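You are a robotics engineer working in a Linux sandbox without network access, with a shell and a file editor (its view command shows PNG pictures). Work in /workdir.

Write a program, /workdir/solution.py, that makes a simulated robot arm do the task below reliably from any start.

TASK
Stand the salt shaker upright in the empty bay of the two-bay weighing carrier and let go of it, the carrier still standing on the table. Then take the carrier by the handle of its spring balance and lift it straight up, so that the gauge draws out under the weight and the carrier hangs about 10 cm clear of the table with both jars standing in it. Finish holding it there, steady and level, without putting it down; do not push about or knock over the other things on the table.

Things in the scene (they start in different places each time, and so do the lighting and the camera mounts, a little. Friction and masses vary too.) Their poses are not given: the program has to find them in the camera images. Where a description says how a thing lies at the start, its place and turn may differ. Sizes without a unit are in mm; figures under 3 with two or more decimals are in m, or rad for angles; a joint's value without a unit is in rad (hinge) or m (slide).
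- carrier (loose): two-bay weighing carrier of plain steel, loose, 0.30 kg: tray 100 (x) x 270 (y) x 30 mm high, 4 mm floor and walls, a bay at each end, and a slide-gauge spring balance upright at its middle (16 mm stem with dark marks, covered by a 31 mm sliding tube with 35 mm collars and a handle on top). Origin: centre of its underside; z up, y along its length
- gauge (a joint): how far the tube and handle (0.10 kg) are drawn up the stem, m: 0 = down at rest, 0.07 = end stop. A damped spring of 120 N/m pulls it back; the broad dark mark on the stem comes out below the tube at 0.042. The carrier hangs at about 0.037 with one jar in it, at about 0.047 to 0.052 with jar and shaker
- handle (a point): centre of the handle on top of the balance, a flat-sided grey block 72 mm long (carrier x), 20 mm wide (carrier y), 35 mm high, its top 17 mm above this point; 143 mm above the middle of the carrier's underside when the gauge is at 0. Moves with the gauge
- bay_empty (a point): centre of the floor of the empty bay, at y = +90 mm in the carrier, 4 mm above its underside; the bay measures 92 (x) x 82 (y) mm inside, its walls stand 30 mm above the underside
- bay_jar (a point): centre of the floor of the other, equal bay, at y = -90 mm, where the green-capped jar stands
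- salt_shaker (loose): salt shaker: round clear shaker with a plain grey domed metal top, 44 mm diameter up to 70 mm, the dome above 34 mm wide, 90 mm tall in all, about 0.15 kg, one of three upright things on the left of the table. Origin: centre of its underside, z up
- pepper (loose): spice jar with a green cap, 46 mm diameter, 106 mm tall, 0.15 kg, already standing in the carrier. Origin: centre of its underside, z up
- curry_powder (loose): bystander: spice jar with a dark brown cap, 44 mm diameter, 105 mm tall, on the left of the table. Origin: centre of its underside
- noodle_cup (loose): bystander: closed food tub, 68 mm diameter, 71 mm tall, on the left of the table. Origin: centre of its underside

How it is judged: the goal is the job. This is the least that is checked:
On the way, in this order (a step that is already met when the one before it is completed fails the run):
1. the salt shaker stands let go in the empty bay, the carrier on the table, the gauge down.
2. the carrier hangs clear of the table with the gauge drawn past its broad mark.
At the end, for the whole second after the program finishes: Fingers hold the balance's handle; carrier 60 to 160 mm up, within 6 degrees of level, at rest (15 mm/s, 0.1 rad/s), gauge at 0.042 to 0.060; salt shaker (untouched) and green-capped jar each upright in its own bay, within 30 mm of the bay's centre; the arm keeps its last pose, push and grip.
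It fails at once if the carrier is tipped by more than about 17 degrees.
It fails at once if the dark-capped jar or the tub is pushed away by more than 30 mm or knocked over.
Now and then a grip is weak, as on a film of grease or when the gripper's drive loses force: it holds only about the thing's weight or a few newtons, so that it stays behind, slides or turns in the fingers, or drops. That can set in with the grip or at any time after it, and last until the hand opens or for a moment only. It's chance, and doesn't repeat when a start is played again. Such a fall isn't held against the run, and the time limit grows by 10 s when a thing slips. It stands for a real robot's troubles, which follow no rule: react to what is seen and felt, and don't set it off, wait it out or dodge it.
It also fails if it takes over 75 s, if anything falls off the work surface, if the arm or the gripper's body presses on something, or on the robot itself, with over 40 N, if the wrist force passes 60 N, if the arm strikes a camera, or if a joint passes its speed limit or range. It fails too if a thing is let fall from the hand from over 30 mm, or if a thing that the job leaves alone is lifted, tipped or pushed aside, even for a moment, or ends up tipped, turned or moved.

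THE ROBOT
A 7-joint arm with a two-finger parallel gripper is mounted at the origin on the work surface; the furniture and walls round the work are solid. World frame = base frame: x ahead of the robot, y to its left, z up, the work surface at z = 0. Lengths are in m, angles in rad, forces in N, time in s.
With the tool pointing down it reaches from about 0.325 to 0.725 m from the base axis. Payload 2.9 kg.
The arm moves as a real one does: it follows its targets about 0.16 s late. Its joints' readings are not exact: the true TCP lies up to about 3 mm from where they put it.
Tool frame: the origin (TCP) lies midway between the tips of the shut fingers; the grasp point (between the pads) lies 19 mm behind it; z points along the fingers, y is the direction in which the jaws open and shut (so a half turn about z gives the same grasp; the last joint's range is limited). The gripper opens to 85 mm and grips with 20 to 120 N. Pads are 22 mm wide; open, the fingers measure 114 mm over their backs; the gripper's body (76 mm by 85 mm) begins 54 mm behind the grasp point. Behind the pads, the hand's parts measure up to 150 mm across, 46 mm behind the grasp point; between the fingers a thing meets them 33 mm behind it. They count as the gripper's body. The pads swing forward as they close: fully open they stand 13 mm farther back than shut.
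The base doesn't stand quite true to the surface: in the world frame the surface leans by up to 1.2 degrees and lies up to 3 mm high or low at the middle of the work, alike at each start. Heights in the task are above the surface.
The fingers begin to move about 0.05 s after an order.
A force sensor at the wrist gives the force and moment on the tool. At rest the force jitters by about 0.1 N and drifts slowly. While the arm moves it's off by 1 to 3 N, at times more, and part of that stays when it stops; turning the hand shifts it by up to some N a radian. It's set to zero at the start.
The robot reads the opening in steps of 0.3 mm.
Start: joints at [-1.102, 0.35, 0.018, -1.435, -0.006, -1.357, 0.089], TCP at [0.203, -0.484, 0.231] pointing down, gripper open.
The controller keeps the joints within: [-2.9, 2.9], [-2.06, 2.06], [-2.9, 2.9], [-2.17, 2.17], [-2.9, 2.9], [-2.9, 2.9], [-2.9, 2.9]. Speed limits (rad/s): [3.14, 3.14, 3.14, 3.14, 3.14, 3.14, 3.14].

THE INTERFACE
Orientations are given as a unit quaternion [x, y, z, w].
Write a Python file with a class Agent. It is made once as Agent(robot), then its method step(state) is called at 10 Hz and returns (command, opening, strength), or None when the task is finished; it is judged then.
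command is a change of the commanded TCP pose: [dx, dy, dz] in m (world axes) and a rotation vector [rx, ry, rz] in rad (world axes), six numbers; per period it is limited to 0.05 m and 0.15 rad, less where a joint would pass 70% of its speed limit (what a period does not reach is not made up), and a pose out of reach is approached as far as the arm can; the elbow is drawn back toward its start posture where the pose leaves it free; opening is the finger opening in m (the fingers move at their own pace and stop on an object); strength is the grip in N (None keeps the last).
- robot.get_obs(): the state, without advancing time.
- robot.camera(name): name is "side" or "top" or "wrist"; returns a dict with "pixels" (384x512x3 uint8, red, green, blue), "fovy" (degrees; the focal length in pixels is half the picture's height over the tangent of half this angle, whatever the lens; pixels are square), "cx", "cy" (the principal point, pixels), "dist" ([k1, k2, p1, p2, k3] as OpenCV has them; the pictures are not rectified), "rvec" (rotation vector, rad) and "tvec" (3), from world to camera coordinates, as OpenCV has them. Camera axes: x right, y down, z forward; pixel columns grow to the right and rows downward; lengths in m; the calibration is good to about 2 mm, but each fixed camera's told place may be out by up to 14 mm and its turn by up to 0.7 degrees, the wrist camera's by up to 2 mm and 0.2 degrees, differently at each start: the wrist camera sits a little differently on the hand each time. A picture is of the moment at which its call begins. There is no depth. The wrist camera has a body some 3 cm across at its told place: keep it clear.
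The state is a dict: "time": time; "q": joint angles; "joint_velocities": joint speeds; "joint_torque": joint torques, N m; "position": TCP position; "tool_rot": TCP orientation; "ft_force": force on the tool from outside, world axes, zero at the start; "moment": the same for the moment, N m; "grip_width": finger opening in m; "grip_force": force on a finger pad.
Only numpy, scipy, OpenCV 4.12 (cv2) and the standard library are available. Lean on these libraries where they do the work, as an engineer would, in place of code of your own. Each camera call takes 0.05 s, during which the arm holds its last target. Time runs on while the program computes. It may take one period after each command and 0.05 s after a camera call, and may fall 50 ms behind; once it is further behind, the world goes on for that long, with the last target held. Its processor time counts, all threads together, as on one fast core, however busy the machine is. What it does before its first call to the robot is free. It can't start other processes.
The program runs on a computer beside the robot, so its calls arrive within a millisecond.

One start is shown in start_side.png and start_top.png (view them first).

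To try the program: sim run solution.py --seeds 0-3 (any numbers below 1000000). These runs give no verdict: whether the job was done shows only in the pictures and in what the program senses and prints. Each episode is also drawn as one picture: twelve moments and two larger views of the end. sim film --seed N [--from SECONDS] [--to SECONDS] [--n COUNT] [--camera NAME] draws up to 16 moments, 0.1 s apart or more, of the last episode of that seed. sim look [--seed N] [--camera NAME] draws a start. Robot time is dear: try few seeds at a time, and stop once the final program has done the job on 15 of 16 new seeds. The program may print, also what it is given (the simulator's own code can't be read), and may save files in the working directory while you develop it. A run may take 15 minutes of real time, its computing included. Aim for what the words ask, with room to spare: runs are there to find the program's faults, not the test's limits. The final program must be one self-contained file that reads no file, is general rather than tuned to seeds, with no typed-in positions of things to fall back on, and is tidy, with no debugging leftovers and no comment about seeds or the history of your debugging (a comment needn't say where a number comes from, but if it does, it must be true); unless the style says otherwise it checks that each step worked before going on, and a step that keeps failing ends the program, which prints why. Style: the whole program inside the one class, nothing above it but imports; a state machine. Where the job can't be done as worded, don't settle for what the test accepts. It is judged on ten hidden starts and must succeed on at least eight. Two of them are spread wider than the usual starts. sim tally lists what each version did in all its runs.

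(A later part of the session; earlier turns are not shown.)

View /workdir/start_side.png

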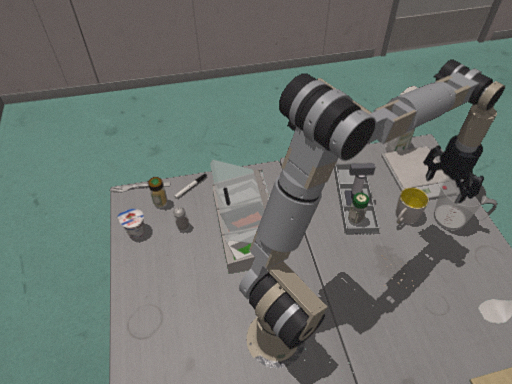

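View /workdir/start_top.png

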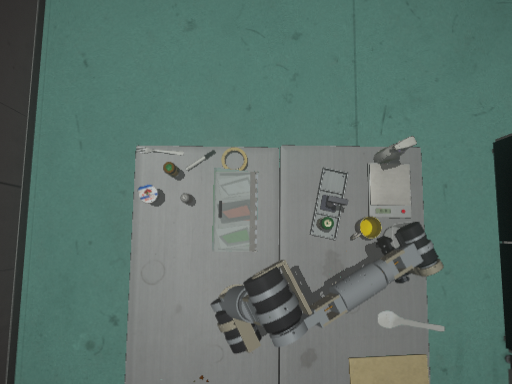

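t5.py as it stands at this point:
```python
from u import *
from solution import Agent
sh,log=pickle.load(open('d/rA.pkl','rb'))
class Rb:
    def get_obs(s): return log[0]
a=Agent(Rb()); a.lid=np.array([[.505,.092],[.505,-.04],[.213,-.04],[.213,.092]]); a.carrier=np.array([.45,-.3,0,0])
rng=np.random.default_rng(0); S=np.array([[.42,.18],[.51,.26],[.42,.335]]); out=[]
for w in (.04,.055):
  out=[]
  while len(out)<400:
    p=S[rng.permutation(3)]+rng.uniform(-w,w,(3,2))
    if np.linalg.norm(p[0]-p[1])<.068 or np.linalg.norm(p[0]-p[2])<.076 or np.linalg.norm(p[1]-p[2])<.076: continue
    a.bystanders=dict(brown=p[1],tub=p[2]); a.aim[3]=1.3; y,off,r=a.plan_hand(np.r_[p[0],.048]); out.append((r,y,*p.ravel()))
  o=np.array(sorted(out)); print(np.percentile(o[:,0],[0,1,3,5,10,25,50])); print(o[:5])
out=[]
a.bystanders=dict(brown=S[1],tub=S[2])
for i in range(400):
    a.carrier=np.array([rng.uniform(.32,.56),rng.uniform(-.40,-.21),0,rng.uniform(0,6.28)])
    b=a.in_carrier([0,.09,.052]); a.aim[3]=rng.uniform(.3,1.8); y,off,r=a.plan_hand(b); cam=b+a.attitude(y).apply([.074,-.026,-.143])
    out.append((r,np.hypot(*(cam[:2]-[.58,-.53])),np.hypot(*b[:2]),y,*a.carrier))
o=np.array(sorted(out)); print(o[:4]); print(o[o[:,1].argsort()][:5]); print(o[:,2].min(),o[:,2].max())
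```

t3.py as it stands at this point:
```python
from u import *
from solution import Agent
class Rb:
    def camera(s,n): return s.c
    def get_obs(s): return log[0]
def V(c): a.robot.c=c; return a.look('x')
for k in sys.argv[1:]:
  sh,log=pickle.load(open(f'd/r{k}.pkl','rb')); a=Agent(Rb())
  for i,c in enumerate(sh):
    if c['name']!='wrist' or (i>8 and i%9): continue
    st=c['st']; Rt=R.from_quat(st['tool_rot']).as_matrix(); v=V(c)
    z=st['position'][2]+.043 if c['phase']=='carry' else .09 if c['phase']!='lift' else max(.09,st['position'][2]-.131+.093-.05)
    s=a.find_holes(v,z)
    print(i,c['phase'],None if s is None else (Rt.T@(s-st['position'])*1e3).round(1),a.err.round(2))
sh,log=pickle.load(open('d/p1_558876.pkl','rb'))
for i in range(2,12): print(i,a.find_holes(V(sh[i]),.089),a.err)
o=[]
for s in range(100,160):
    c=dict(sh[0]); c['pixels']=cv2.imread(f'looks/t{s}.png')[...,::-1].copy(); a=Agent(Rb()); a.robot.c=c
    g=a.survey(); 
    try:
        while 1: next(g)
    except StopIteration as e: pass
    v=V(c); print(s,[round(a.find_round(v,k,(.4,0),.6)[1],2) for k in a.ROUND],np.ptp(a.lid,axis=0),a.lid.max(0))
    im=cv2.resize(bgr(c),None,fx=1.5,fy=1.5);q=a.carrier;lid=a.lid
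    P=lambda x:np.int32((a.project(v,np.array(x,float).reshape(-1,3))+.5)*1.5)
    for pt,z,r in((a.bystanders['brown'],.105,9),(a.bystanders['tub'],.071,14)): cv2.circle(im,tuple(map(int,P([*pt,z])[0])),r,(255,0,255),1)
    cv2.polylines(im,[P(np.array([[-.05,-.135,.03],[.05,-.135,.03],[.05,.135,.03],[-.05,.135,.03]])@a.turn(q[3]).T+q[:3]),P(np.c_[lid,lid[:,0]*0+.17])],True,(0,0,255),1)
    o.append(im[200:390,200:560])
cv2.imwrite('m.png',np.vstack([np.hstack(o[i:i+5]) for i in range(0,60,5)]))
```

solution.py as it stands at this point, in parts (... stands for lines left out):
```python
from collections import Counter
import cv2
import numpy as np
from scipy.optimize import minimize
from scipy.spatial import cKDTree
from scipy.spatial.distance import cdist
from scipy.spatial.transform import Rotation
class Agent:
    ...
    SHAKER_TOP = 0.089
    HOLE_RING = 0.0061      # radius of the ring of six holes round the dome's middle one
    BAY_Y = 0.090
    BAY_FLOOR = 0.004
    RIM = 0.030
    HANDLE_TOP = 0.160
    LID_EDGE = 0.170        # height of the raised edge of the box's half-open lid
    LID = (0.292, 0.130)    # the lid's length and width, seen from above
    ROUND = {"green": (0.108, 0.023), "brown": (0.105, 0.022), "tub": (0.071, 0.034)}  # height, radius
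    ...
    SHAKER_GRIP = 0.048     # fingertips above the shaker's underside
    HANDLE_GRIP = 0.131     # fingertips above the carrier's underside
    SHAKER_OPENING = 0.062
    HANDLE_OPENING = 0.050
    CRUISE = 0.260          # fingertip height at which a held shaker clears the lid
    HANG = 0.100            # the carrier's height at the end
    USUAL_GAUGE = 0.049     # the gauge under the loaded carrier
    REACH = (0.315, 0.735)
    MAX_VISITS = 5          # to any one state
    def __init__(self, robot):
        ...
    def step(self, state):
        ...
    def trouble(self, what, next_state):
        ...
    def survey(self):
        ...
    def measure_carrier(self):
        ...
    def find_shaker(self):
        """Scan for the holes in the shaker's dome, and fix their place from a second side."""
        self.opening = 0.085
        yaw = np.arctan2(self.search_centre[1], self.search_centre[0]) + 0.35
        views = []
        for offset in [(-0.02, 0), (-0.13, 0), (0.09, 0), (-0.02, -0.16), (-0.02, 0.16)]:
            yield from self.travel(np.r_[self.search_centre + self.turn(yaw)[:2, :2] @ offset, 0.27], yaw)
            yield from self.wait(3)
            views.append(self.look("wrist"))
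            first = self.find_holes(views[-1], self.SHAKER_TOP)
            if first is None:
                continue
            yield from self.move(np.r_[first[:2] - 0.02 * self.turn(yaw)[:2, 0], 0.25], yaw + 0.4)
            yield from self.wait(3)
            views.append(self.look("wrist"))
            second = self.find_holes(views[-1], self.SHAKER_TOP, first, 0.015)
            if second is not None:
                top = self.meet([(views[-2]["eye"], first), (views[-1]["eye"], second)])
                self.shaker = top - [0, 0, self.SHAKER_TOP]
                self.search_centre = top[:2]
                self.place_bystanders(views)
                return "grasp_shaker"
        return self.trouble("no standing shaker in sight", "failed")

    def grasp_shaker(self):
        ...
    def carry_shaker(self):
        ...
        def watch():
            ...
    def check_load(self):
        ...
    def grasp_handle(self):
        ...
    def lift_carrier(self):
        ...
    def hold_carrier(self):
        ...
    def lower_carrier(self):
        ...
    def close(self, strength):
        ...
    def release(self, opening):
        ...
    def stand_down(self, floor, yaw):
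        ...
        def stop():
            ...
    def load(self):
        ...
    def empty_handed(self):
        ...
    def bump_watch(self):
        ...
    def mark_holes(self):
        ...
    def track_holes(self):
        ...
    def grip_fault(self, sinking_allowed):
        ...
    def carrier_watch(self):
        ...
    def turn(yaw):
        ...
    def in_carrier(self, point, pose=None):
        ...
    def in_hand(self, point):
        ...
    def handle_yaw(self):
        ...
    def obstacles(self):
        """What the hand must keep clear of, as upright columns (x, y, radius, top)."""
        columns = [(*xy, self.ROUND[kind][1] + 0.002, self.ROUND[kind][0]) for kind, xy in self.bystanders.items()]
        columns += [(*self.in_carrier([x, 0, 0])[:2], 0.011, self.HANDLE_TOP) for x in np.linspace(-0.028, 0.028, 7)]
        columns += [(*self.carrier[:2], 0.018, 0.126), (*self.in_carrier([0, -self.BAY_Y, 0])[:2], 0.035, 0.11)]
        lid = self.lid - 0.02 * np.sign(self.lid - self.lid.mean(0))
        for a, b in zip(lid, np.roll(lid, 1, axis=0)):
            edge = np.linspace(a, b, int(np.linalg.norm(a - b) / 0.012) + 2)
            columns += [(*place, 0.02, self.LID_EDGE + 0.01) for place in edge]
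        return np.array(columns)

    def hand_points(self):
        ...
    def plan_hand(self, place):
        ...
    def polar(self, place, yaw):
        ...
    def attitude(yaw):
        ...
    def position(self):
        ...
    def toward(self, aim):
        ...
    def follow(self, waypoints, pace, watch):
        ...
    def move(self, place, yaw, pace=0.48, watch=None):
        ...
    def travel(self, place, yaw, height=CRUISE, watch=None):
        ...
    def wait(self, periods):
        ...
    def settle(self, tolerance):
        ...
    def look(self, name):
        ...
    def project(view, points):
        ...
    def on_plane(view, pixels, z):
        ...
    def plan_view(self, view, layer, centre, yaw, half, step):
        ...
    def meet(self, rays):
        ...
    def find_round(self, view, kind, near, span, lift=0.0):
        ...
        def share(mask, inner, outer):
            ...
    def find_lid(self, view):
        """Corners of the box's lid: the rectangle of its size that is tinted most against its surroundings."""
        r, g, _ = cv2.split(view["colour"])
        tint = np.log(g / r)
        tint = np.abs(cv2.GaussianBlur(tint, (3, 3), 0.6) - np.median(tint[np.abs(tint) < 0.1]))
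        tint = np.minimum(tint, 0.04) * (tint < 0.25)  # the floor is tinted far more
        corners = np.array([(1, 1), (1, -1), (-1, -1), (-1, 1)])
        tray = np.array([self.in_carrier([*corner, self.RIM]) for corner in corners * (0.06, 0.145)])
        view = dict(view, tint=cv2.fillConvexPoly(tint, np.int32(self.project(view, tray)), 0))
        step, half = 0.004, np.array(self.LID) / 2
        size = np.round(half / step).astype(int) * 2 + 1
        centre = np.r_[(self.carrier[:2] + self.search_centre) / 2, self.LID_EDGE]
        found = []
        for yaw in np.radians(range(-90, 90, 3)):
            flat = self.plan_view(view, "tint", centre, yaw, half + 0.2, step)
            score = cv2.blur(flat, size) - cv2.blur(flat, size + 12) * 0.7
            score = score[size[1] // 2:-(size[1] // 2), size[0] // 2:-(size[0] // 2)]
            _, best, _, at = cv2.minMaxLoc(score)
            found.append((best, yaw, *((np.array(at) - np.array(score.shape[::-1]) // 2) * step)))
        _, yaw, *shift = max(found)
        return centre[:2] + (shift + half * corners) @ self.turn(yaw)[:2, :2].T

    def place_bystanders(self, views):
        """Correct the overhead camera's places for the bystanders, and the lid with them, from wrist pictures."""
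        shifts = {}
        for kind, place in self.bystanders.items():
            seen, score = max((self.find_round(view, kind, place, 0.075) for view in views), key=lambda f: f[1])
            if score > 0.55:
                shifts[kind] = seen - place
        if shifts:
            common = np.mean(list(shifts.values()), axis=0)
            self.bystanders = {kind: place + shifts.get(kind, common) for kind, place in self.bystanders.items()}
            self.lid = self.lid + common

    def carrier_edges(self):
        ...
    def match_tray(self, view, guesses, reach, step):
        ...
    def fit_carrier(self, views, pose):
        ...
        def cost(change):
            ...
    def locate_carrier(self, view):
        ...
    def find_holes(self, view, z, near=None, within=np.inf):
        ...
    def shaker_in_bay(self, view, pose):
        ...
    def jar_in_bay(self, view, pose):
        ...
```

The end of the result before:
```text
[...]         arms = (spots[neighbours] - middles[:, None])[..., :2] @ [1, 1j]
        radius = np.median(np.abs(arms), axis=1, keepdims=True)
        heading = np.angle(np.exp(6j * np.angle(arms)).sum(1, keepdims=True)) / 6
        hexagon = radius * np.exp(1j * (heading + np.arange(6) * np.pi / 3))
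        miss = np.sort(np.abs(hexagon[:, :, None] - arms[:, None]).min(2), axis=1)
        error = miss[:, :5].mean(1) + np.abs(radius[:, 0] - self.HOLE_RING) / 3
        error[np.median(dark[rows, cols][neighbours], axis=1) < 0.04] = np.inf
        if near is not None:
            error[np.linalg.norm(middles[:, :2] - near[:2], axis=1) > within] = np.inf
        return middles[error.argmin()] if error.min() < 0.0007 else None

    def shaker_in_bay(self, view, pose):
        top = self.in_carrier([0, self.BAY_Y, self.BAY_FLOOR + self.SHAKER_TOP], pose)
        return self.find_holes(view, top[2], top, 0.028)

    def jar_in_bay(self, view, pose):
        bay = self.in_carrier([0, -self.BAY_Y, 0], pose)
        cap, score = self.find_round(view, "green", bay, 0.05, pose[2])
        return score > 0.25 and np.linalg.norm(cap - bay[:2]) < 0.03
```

```bash
cd /workdir; python3 - <<'E'
s=open('solution.py').read()
def rep(a,b):
    global s
    assert a in s,a
    s=s.replace(a,b)
rep("""        lid = self.lid - 0.02 * np.sign(self.lid - self.lid.mean(0))
""","""        sides = np.roll(self.lid, 1, axis=0) - self.lid
        sides /= np.linalg.norm(sides, axis=1, keepdims=True)
        lid = self.lid + 0.02 * (sides - np.roll(sides, -1, axis=0))  # set in by the columns' radius
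""")
rep("""            common = np.mean(list(shifts.values()), axis=0)
""","""            common = shifts.get("brown", shifts.get("tub"))
""")
rep('''        """What the hand must keep''','''        """What the hand must keep''')
rep("""        step, half = 0.004, np.array(self.LID) / 2""","""        step, half = 0.004, np.array(self.LID) / 2""")
open('solution.py','w').write(s)
E
sed -i 's/,a.err.round(2))/)/; s/,a.err)/)/' t3.py; python3 t3.py 99532 | tail -60 | awk '{print $(NF-3),$(NF-2),$(NF-1),$NF}' | tr -d '[]' | awk '{if($1<.28||$2>.15||$NF<.07||$NF>.13)print "odd",NR,$0}END{print NR,"checked"}'; python3 t5.py | head -3
sim run solution.py --seeds 5000-5007 | grep -v printed
```

```text
odd 1 0.1451 0.5071 0.12 
odd 5 0.13  0.511 0.0865
odd 6 0.13  0.5152 0.0774
odd 8 0.13  0.4998 0.0866
odd 12 0.13  0.4914 0.0794
odd 20 0.13  0.5047 0.1083
odd 21 0.13  0.5118 0.1121
odd 22 0.13  0.5041 0.1145
odd 23 0.13  0.5142 0.1098
odd 25 0.13  0.4911 0.0829
odd 26 0.1451 0.5269 0.09 
odd 27 0.13  0.5133 0.1123
odd 28 0.13  0.516 0.085
odd 29 0.13  0.5177 0.1019
odd 34 0.13  0.4956 0.0931
odd 35 0.13  0.4895 0.0858
odd 38 0.13  0.5161 0.0897
odd 44 0.13  0.5188 0.0918
odd 45 0.13  0.5014 0.1054
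odd 47 0.13  0.5083 0.0929
odd 51 0.13  0.5013 0.0877
odd 59 0.1451 0.4998 0.118 
odd 60 0.13  0.4955 0.0838
60 checked
[0.0084 0.0091 0.0173 0.0196 0.0228 0.025  0.025 ]
[[0.0084 1.5268 0.4453 0.1402 0.4486 0.2977 0.5284 0.2341]
 [0.0085 1.5348 0.4326 0.14   0.3834 0.3368 0.4859 0.2378]
seed 5000: ran (30.92 s, 0.42 s of it while the program computed)
  peaks (forces smoothed over 0.04 s; joint_speed as a share of its limit): {'wrist_N': 7.74, 'joint_speed': 0.36}
    Done: the carrier hangs 103 mm up, gauge 0.050, 0.7 degrees off plumb, 7.1 N.
seed 5001: ran (38.67 s, 0.42 s of it while the program computed)
  peaks (forces smoothed over 0.04 s; joint_speed as a share of its limit): {'wrist_N': 9.04, 'joint_speed': 0.43}
    Done: the carrier hangs 106 mm up, gauge 0.050, 0.6 degrees off plumb, 7.1 N.
seed 5002: ran (31.08 s, 0.48 s of it while the program computed)
  peaks (forces smoothed over 0.04 s; joint_speed as a share of its limit): {'wrist_N': 15.49, 'joint_speed': 0.33}
    Done: the carrier hangs 101 mm up, gauge 0.050, 0.2 degrees off plumb, 7.1 N.
seed 5003: ran (33.53 s, 0.48 s of it while the program computed)
  peaks (forces smoothed over 0.04 s; joint_speed as a share of its limit): {'wrist_N': 12.25, 'joint_speed': 0.56}
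    Done: the carrier hangs 103 mm up, gauge 0.049, 0.4 degrees off plumb, 6.6 N.
seed 5004: ran (30.98 s, 0.43 s of it while the program computed)
  peaks (forces smoothed over 0.04 s; joint_speed as a share of its limit): {'wrist_N': 10.08, 'joint_speed': 0.41}
    Done: the carrier hangs 103 mm up, gauge 0.048, 0.2 degrees off plumb, 6.9 N.
seed 5005: ran (33.45 s, 0.4 s of it while the program computed)
  peaks (forces smoothed over 0.04 s; joint_speed as a share of its limit): {'wrist_N': 15.78, 'joint_speed': 0.44}
    Done: the carrier hangs 103 mm up, gauge 0.049, 0.5 degrees off plumb, 6.7 N.
seed 5006: ran (32.2 s, 0.4 s of it while the program computed)
  peaks (forces smoothed over 0.04 s; joint_speed as a share of its limit): {'wrist_N': 9.09, 'joint_speed': 0.45}
    Done: the carrier hangs 100 mm up, gauge 0.051, 0.2 degrees off plumb, 6.9 N.
seed 5007: ran (33.26 s, 0.41 s of it while the program computed)
  peaks (forces smoothed over 0.04 s; joint_speed as a share of its limit): {'wrist_N': 10.93, 'joint_speed': 0.38}
    Done: the carrier hangs 102 mm up, gauge 0.048, 0.8 degrees off plumb, 7.0 N.
seed 5000 drawn, picture: /workdir/pics/film_32_5000.png
seed 5001 drawn, picture: /workdir/pics/film_32_5001.png
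seed 5002 drawn, picture: /workdir/pics/film_32_5002.png
seed 5003 drawn, picture: /workdir/pics/film_32_5003.png
seed 5004 drawn, picture: /workdir/pics/film_32_5004.png
seed 5005 drawn, picture: /workdir/pics/film_32_5005.png
seed 5006 drawn, picture: /workdir/pics/film_32_5006.png
seed 5007 drawn, picture: /workdir/pics/film_32_5007.png
8 run
```

```bash
cd /workdir; sim run solution.py --seeds 5008-5015 | grep -v -e printed -e drawn
for s in $(seq 5000 5015); do f=$(sim look --seed $s --camera top | awk '{print $2}'); mv $f looks/f$s.png; done
python3 - <<'E'
import cv2,glob,numpy as np
W=[];D=[]
for s in range(5000,5016):
    im=cv2.imread(sorted(glob.glob(f'pics/film_*_{s}.png'))[-1]); w=im[675:,:600]; t=cv2.resize(im[675:,600:],(512,384),interpolation=cv2.INTER_AREA)
    W.append(cv2.resize(w,(440,330),interpolation=cv2.INTER_AREA))
    a=cv2.imread(f'looks/f{s}.png'); g=lambda x:cv2.cvtColor(x,cv2.COLOR_BGR2GRAY).astype('f')
    A,T=g(a),g(t); T*=np.median(A[260:300,150:200])/np.median(T[260:300,150:200])
    D.append(cv2.resize(np.uint8(np.clip(np.dstack([A,T,T]),0,255))[125:265,125:445],None,fx=1.5,fy=1.5,interpolation=cv2.INTER_CUBIC))
cv2.imwrite('m.png',np.vstack([np.hstack(W[i:i+4]) for i in range(0,16,4)]))
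cv2.imwrite('m2.png',np.vstack([np.hstack(D[i:i+4]) for i in range(0,16,4)]))
E
```

View /workdir/m.png

View /workdir/m2.png

```text
seed 5008: ran (33.24 s, 0.44 s of it while the program computed)
  peaks (forces smoothed over 0.04 s; joint_speed as a share of its limit): {'wrist_N': 13.07, 'joint_speed': 0.41}
    Done: the carrier hangs 103 mm up, gauge 0.047, 1.0 degrees off plumb, 7.0 N.
seed 5009: ran (31.13 s, 0.43 s of it while the program computed)
  peaks (forces smoothed over 0.04 s; joint_speed as a share of its limit): {'wrist_N': 10.22, 'joint_speed': 0.42}
    Done: the carrier hangs 99 mm up, gauge 0.050, 0.7 degrees off plumb, 7.0 N.
seed 5010: ran (41.9 s, 0.4 s of it while the program computed)
  peaks (forces smoothed over 0.04 s; joint_speed as a share of its limit): {'wrist_N': 7.44, 'joint_speed': 0.39}
    15.6 s: the shaker is held with too little force; next: find_shaker
    Done: the carrier hangs 106 mm up, gauge 0.050, 0.4 degrees off plumb, 7.0 N.
seed 5011: ran (33.32 s, 0.37 s of it while the program computed)
  peaks (forces smoothed over 0.04 s; joint_speed as a share of its limit): {'wrist_N': 8.17, 'joint_speed': 0.55}
    Done: the carrier hangs 95 mm up, gauge 0.049, 0.8 degrees off plumb, 7.0 N.
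seed 5012: ran (31.26 s, 0.41 s of it while the program computed)
  peaks (forces smoothed over 0.04 s; joint_speed as a share of its limit): {'wrist_N': 10.53, 'joint_speed': 0.53}
    Done: the carrier hangs 102 mm up, gauge 0.047, 0.8 degrees off plumb, 6.8 N.
seed 5013: ran (34.41 s, 0.36 s of it while the program computed)
  peaks (forces smoothed over 0.04 s; joint_speed as a share of its limit): {'wrist_N': 13.82, 'joint_speed': 0.56}
    Done: the carrier hangs 102 mm up, gauge 0.050, 0.3 degrees off plumb, 7.0 N.
seed 5014: ran (43.53 s, 0.42 s of it while the program computed)
  peaks (forces smoothed over 0.04 s; joint_speed as a share of its limit): {'wrist_N': 9.29, 'joint_speed': 0.55}
    16.4 s: the shaker is held with too little force; next: find_shaker
    Done: the carrier hangs 102 mm up, gauge 0.047, 0.4 degrees off plumb, 6.7 N.
seed 5015: ran (33.52 s, 0.42 s of it while the program computed)
  peaks (forces smoothed over 0.04 s; joint_speed as a share of its limit): {'wrist_N': 9.89, 'joint_speed': 0.44}
    Done: the carrier hangs 103 mm up, gauge 0.051, 0.5 degrees off plumb, 7.1 N.
8 run
```

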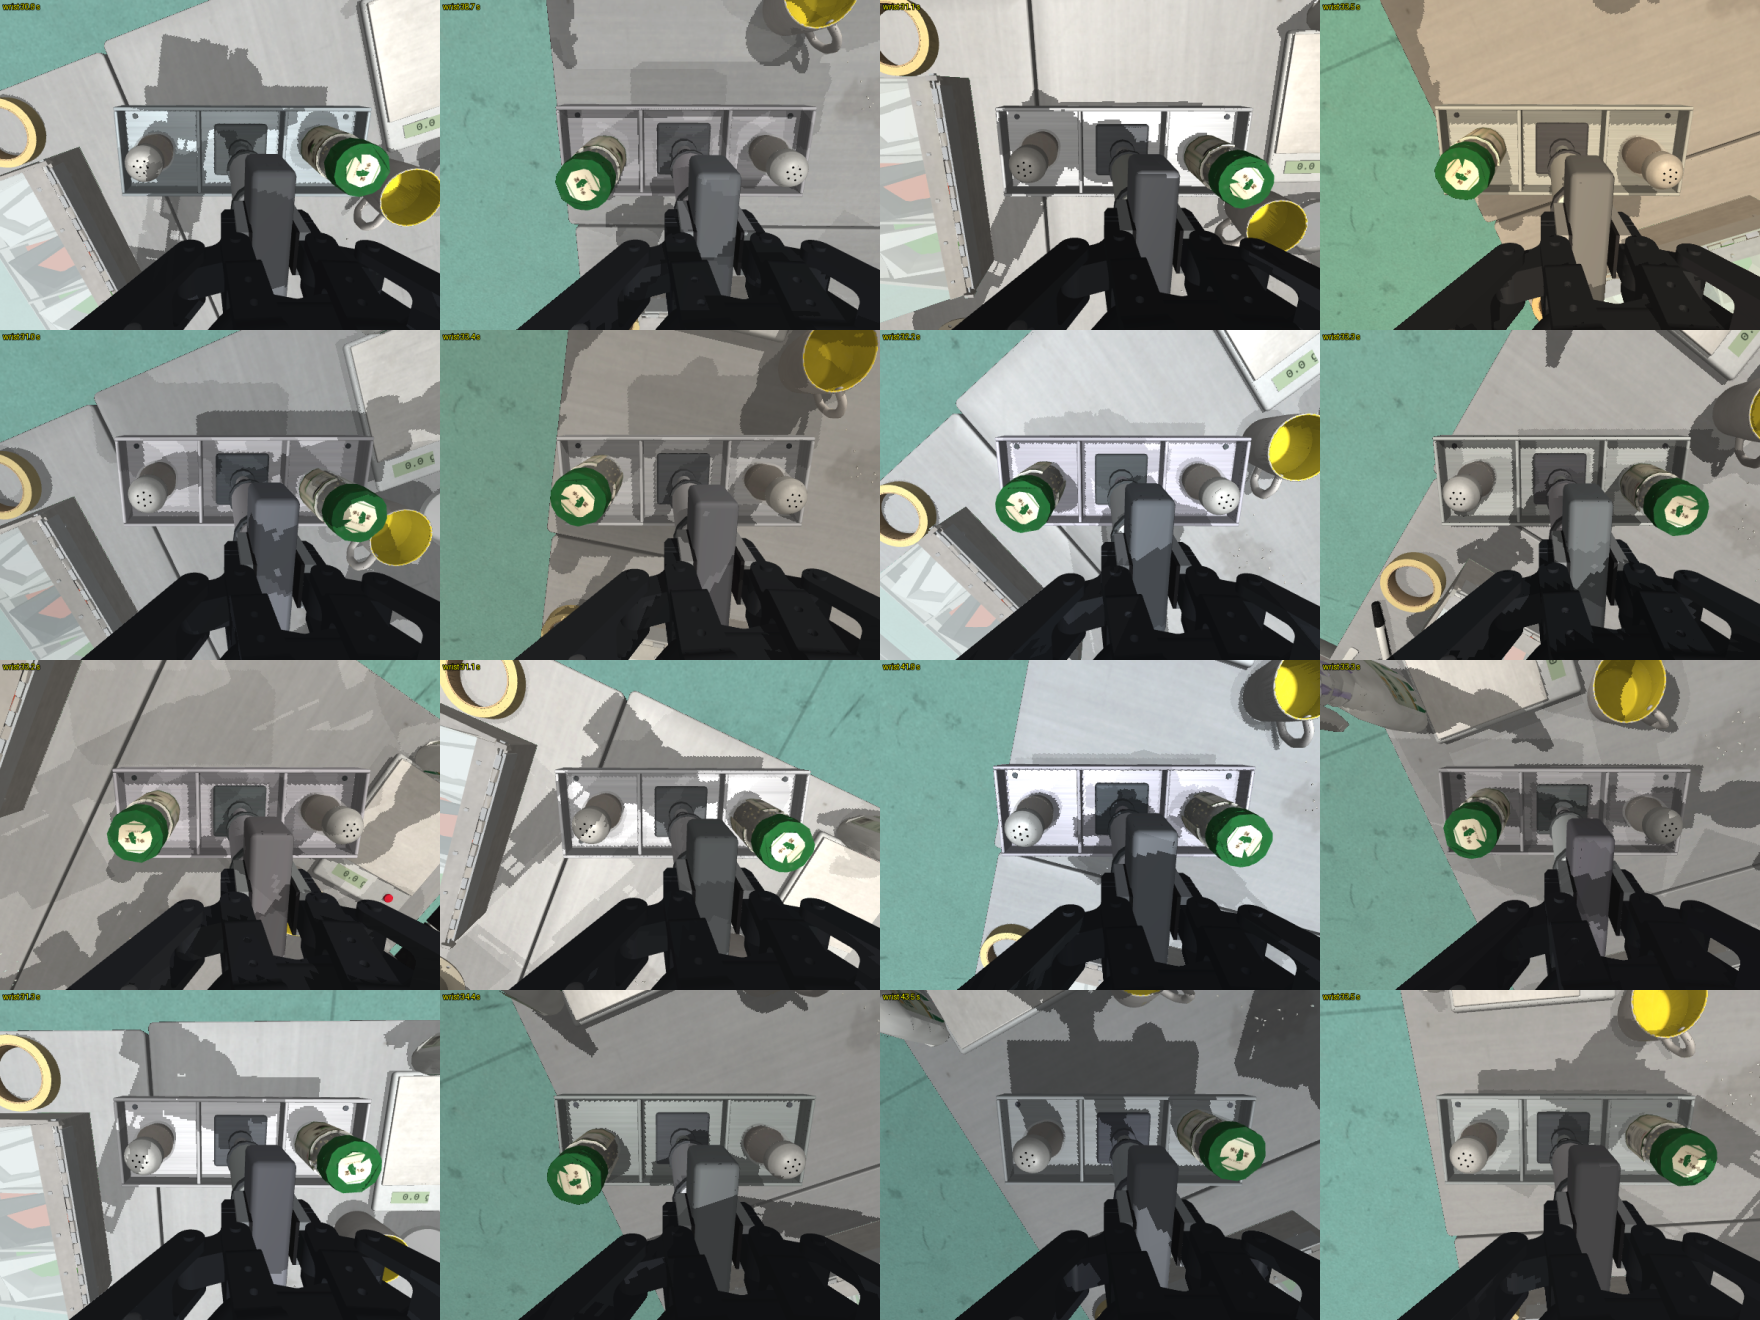

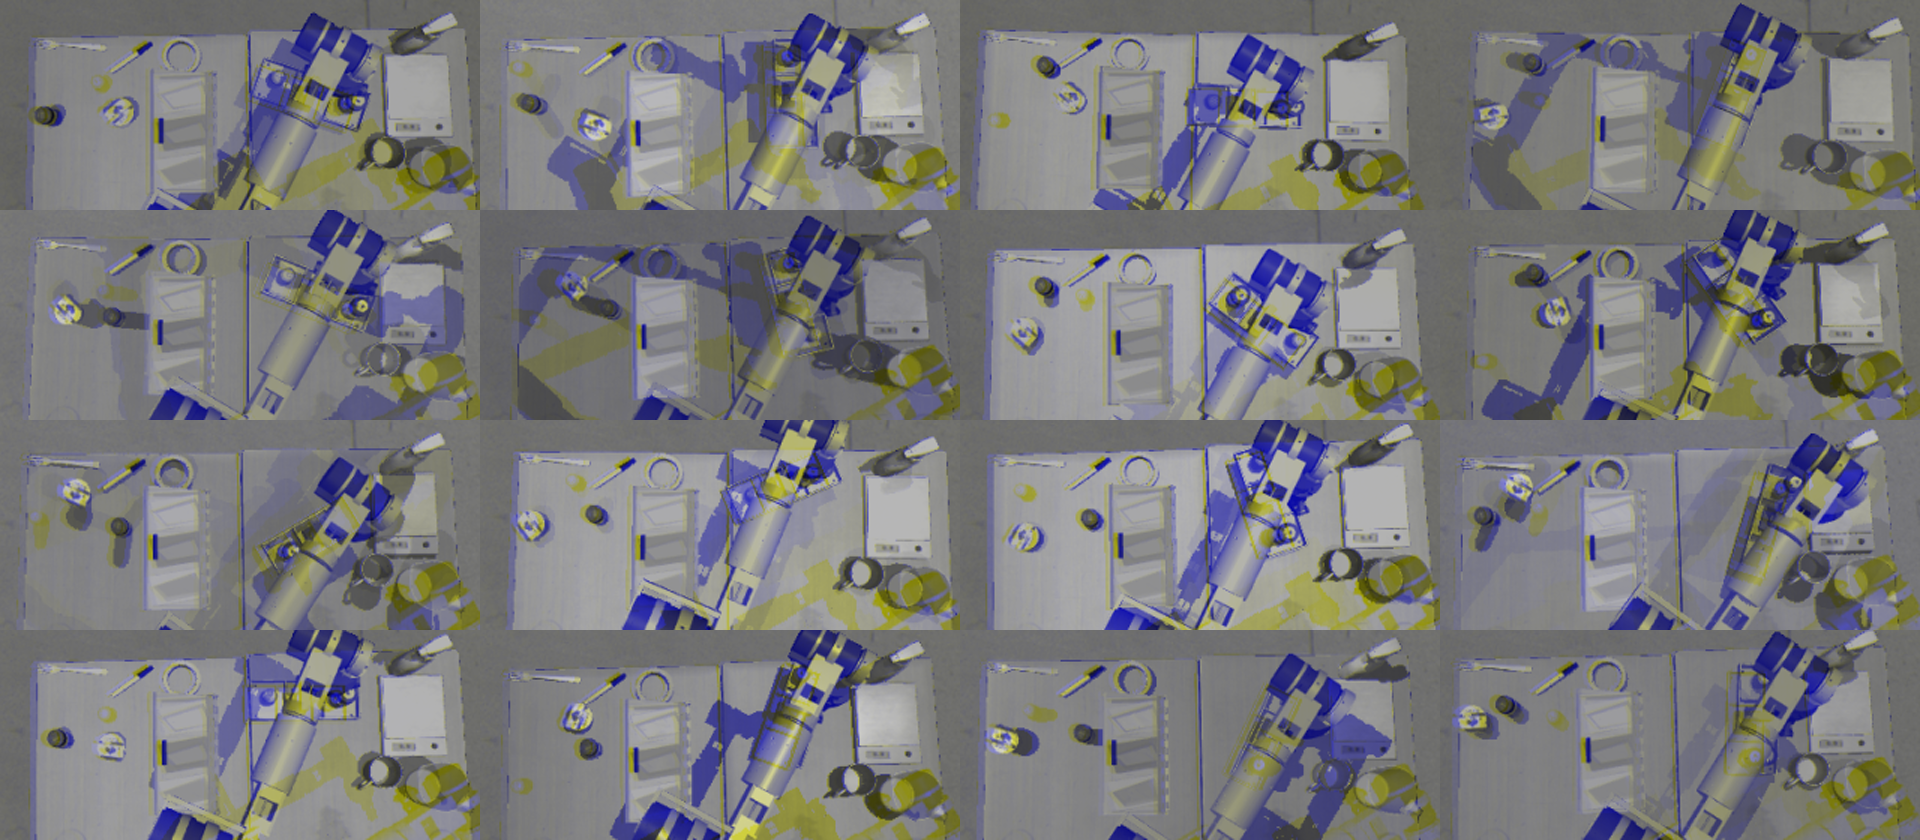

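```bash
cd /workdir; a=$(sim film --seed 5010 --from 13 --to 16.5 --n 8 --camera wrist | awk '{print $NF}' | tail -1); b=$(sim film --seed 5014 --from 13.5 --to 17 --n 8 --camera wrist | awk '{print $NF}'| tail -1); python3 -c "
import cv2,numpy as np
cv2.imwrite('m.png',np.vstack([cv2.imread('$a'),cv2.imread('$b')]))"; sim tally; grep -n -i -e seed -e debug -e 'open(' solution.py; awk 'length>120' solution.py
```

View /workdir/m.png

```text
version 1, probe0.py: 1 runs, on seeds 0; peak wrist force 0 N, highest fall 0 mm, largest shift of a thing to be left alone 0 mm
version 2, probe1.py: 3 runs, on seeds 0-2; peak wrist force 3 N, highest fall 0 mm, largest shift of a thing to be left alone 0 mm
version 3, dbg.py: 2 runs, on seeds 2,107; peak wrist force 15 N, highest fall 0 mm, largest shift of a thing to be left alone 0 mm
version 4, dbg.py: 4 runs, on seeds 104,111,129,155; peak wrist force 11 N, highest fall 0 mm, largest shift of a thing to be left alone 0 mm
version 5, dbg.py: 8 runs, on seeds 200-207; peak wrist force 15 N, highest fall 0 mm, largest shift of a thing to be left alone 0 mm
version 6, injA.py: 1 runs, on seeds 203; peak wrist force 4 N, highest fall 86 mm, largest shift of a thing to be left alone 30 mm
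version 7, injB.py: 1 runs, on seeds 200; peak wrist force 8 N, highest fall 132 mm, largest shift of a thing to be left alone 0 mm
version 8, injC.py: 1 runs, on seeds 204; peak wrist force 8 N, highest fall 65 mm, largest shift of a thing to be left alone 0 mm
version 9, injF.py: 1 runs, on seeds 151; peak wrist force 10 N, highest fall 0 mm, largest shift of a thing to be left alone 0 mm
version 10, injD.py: 1 runs, on seeds 2; peak wrist force 12 N, highest fall 1 mm, largest shift of a thing to be left alone 0 mm
version 11, injE.py: 1 runs, on seeds 206; peak wrist force 8 N, highest fall 5 mm, largest shift of a thing to be left alone 0 mm
version 12, solution.py as it stands: 16 runs, on seeds 5000-5015; peak wrist force 16 N, highest fall 0 mm, largest shift of a thing to be left alone 0 mm
```

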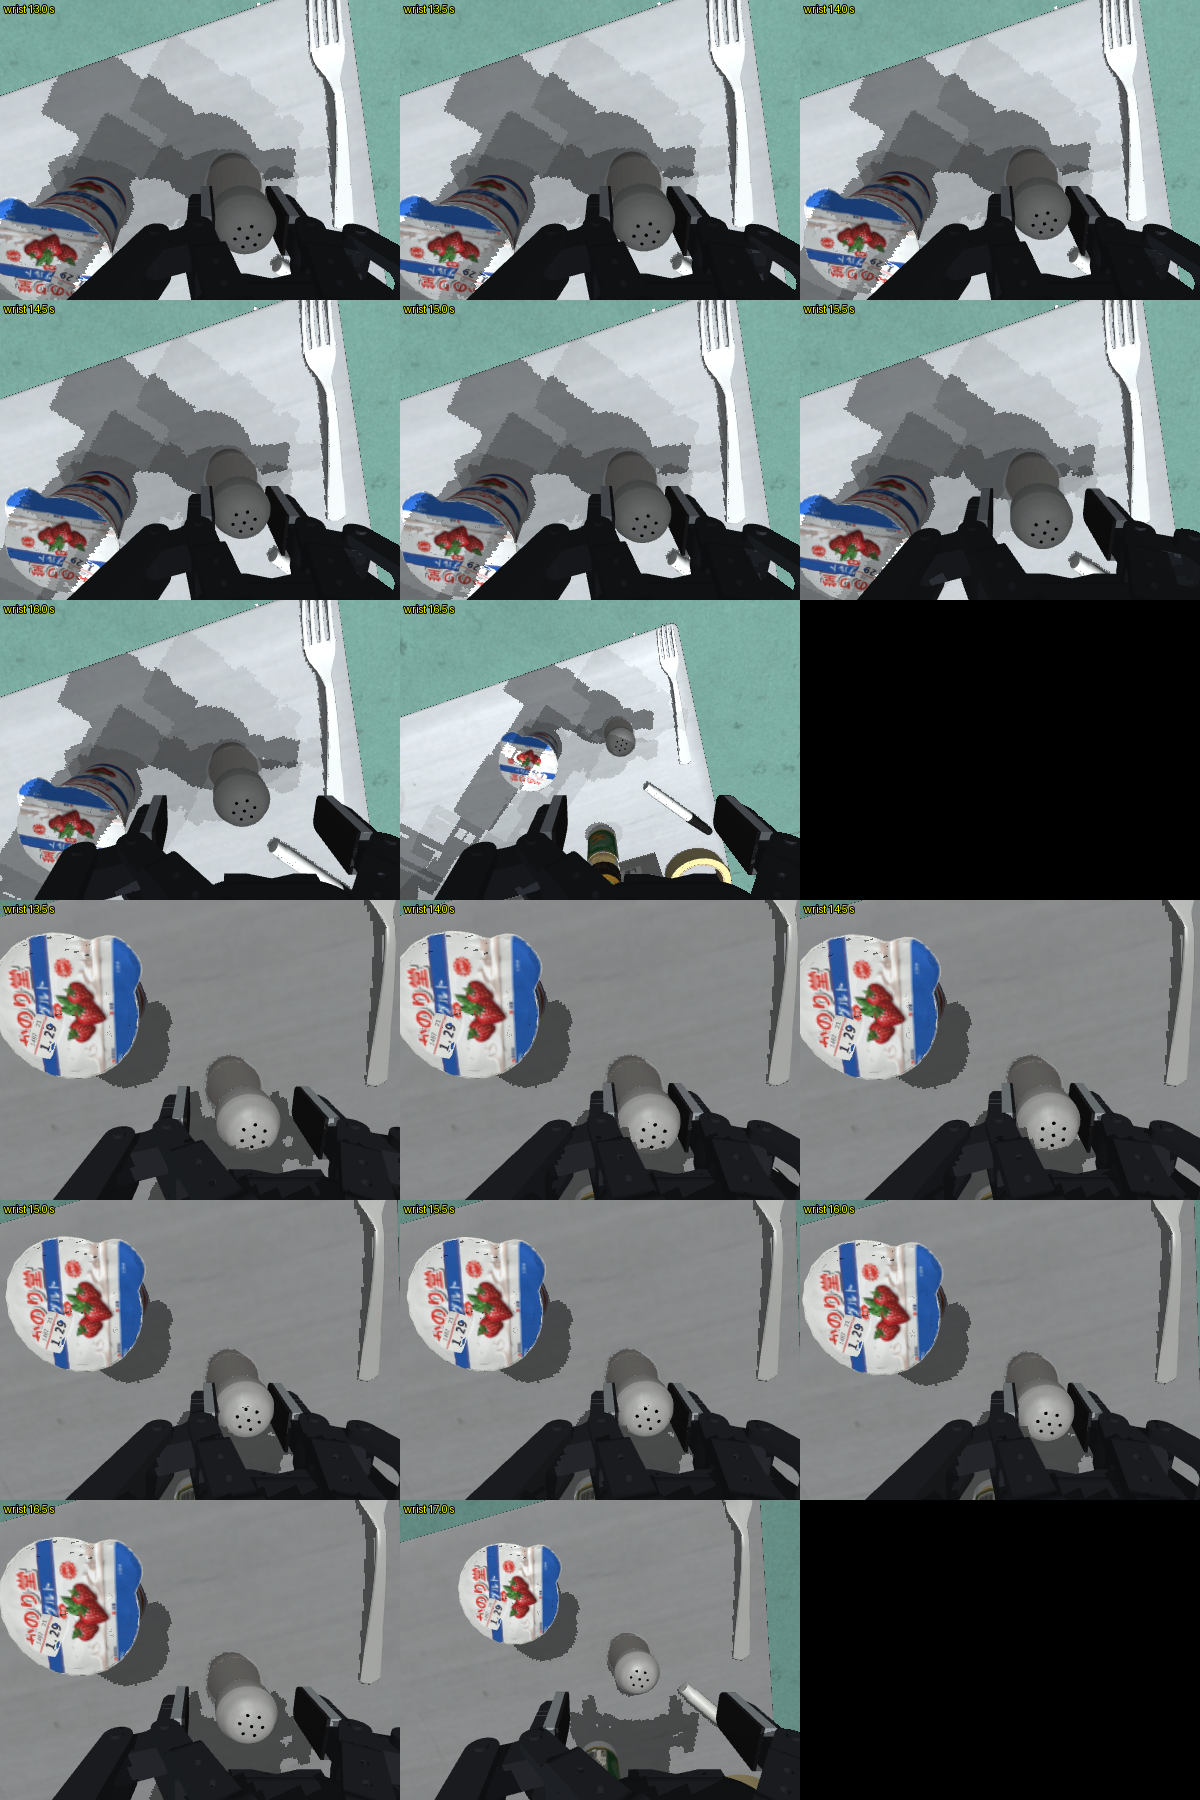

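```bash
cd /workdir; python3 - <<'E'
s=open('solution.py').read()
a='''second side."""
        self.opening = 0.085
'''
assert a in s
open('solution.py','w').write(s.replace(a,'second side."""\n'))
E
source mk.sh; mk injD "ph=='carry_shaker'" 0.003; sim run injD.py --seeds 155 | grep -v -e printed -e drawn; sim run solution.py --seeds 6000-6007 | grep -v -e printed -e drawn
```

```text
seed 155: ran (43.0 s, 0.5 s of it while the program computed)
  peaks (forces smoothed over 0.04 s; joint_speed as a share of its limit): {'wrist_N': 9.8, 'joint_speed': 0.56}
      INJECT 13.5 [0.4317 0.2365 0.0434]
    15.6 s: the shaker has slid in the fingers; next: find_shaker
    Done: the carrier hangs 101 mm up, gauge 0.051, 0.4 degrees off plumb, 7.1 N.
    saved 78508
1 run
seed 6000: ran (31.62 s, 0.42 s of it while the program computed)
  peaks (forces smoothed over 0.04 s; joint_speed as a share of its limit): {'wrist_N': 9.09, 'joint_speed': 0.35}
    Done: the carrier hangs 101 mm up, gauge 0.049, 0.6 degrees off plumb, 6.5 N.
seed 6001: ran (31.05 s, 0.45 s of it while the program computed)
  peaks (forces smoothed over 0.04 s; joint_speed as a share of its limit): {'wrist_N': 15.69, 'joint_speed': 0.35}
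    Done: the carrier hangs 102 mm up, gauge 0.053, 0.5 degrees off plumb, 7.3 N.
seed 6002: ran (30.85 s, 0.4 s of it while the program computed)
  peaks (forces smoothed over 0.04 s; joint_speed as a share of its limit): {'wrist_N': 9.0, 'joint_speed': 0.35}
    Done: the carrier hangs 100 mm up, gauge 0.048, 1.2 degrees off plumb, 6.9 N.
seed 6003: ran (33.67 s, 0.42 s of it while the program computed)
  peaks (forces smoothed over 0.04 s; joint_speed as a share of its limit): {'wrist_N': 10.41, 'joint_speed': 0.34}
    Done: the carrier hangs 104 mm up, gauge 0.046, 0.2 degrees off plumb, 6.8 N.
seed 6004: ran (42.91 s, 0.41 s of it while the program computed)
  peaks (forces smoothed over 0.04 s; joint_speed as a share of its limit): {'wrist_N': 7.61, 'joint_speed': 0.52}
    15.8 s: the shaker is held with too little force; next: find_shaker
    Done: the carrier hangs 103 mm up, gauge 0.052, 0.6 degrees off plumb, 7.2 N.
seed 6005: ran (33.32 s, 0.38 s of it while the program computed)
  peaks (forces smoothed over 0.04 s; joint_speed as a share of its limit): {'wrist_N': 12.15, 'joint_speed': 0.4}
    Done: the carrier hangs 104 mm up, gauge 0.047, 0.8 degrees off plumb, 6.6 N.
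seed 6006: ran (31.07 s, 0.33 s of it while the program computed)
  peaks (forces smoothed over 0.04 s; joint_speed as a share of its limit): {'wrist_N': 8.79, 'joint_speed': 0.36}
    Done: the carrier hangs 104 mm up, gauge 0.046, 0.3 degrees off plumb, 6.7 N.
seed 6007: ran (33.47 s, 0.42 s of it while the program computed)
  peaks (forces smoothed over 0.04 s; joint_speed as a share of its limit): {'wrist_N': 14.4, 'joint_speed': 0.41}
    Done: the carrier hangs 101 mm up, gauge 0.050, 0.7 degrees off plumb, 6.9 N.
8 run
```

```bash
cd /workdir; sim run solution.py --seeds 6008-6015 | grep -v -e printed -e drawn; sim tally | tail -3
python3 - <<'E'
import cv2,glob,numpy as np
W=[cv2.resize(cv2.imread(sorted(glob.glob(f'pics/film_*_{s}.png'))[-1])[675:,:600],(440,330),interpolation=cv2.INTER_AREA) for s in range(6000,6016)]
cv2.imwrite('m.png',np.vstack([np.hstack(W[i:i+4]) for i in range(0,16,4)]))
E
```

View /workdir/m.png

```text
seed 6008: ran (35.23 s, 0.42 s of it while the program computed)
  peaks (forces smoothed over 0.04 s; joint_speed as a share of its limit): {'wrist_N': 9.8, 'joint_speed': 0.45}
    Done: the carrier hangs 105 mm up, gauge 0.046, 0.1 degrees off plumb, 6.7 N.
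seed 6009: ran (31.76 s, 0.41 s of it while the program computed)
  peaks (forces smoothed over 0.04 s; joint_speed as a share of its limit): {'wrist_N': 9.36, 'joint_speed': 0.38}
    Done: the carrier hangs 103 mm up, gauge 0.048, 0.1 degrees off plumb, 7.2 N.
seed 6010: ran (33.61 s, 0.41 s of it while the program computed)
  peaks (forces smoothed over 0.04 s; joint_speed as a share of its limit): {'wrist_N': 10.35, 'joint_speed': 0.34}
    Done: the carrier hangs 99 mm up, gauge 0.049, 0.9 degrees off plumb, 7.0 N.
seed 6011: ran (33.35 s, 0.4 s of it while the program computed)
  peaks (forces smoothed over 0.04 s; joint_speed as a share of its limit): {'wrist_N': 10.1, 'joint_speed': 0.45}
    Done: the carrier hangs 103 mm up, gauge 0.053, 0.5 degrees off plumb, 7.0 N.
seed 6012: ran (34.14 s, 0.39 s of it while the program computed)
  peaks (forces smoothed over 0.04 s; joint_speed as a share of its limit): {'wrist_N': 9.98, 'joint_speed': 0.5}
    Done: the carrier hangs 104 mm up, gauge 0.050, 0.6 degrees off plumb, 7.2 N.
seed 6013: ran (31.67 s, 0.42 s of it while the program computed)
  peaks (forces smoothed over 0.04 s; joint_speed as a share of its limit): {'wrist_N': 8.19, 'joint_speed': 0.36}
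    Done: the carrier hangs 103 mm up, gauge 0.047, 0.4 degrees off plumb, 6.9 N.
seed 6014: ran (33.17 s, 0.42 s of it while the program computed)
  peaks (forces smoothed over 0.04 s; joint_speed as a share of its limit): {'wrist_N': 7.44, 'joint_speed': 0.39}
    Done: the carrier hangs 103 mm up, gauge 0.048, 0.6 degrees off plumb, 7.5 N.
seed 6015: ran (33.19 s, 0.39 s of it while the program computed)
  peaks (forces smoothed over 0.04 s; joint_speed as a share of its limit): {'wrist_N': 9.42, 'joint_speed': 0.34}
    Done: the carrier hangs 105 mm up, gauge 0.048, 0.7 degrees off plumb, 6.8 N.
8 run
version 12, solution.py: 16 runs, on seeds 5000-5015; peak wrist force 16 N, highest fall 0 mm, largest shift of a thing to be left alone 0 mm
version 13, injD.py: 1 runs, on seeds 155; peak wrist force 10 N, highest fall 0 mm, largest shift of a thing to be left alone 0 mm
version 14, solution.py as it stands: 16 runs, on seeds 6000-6015; peak wrist force 16 N, highest fall 0 mm, largest shift of a thing to be left alone 0 mm
```

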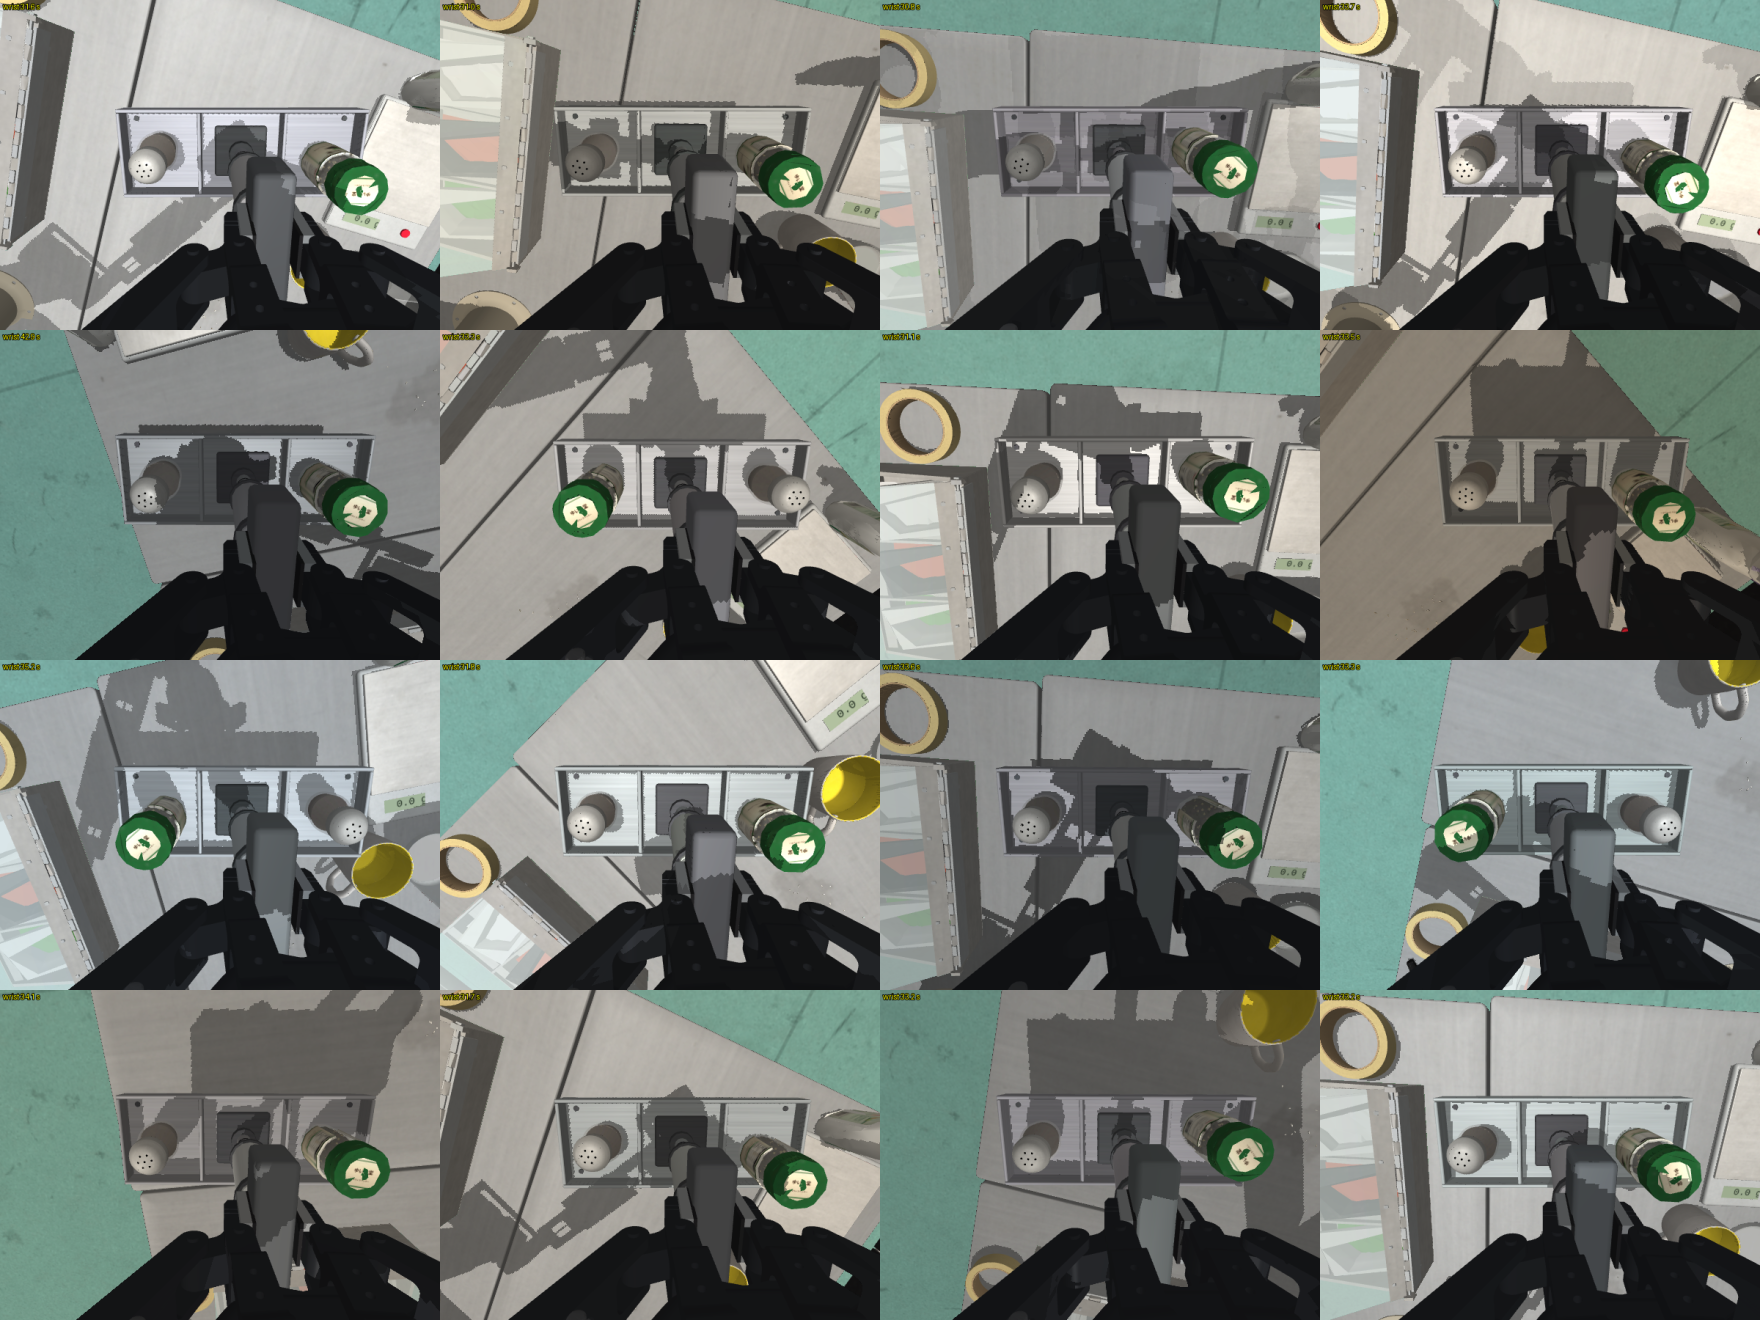

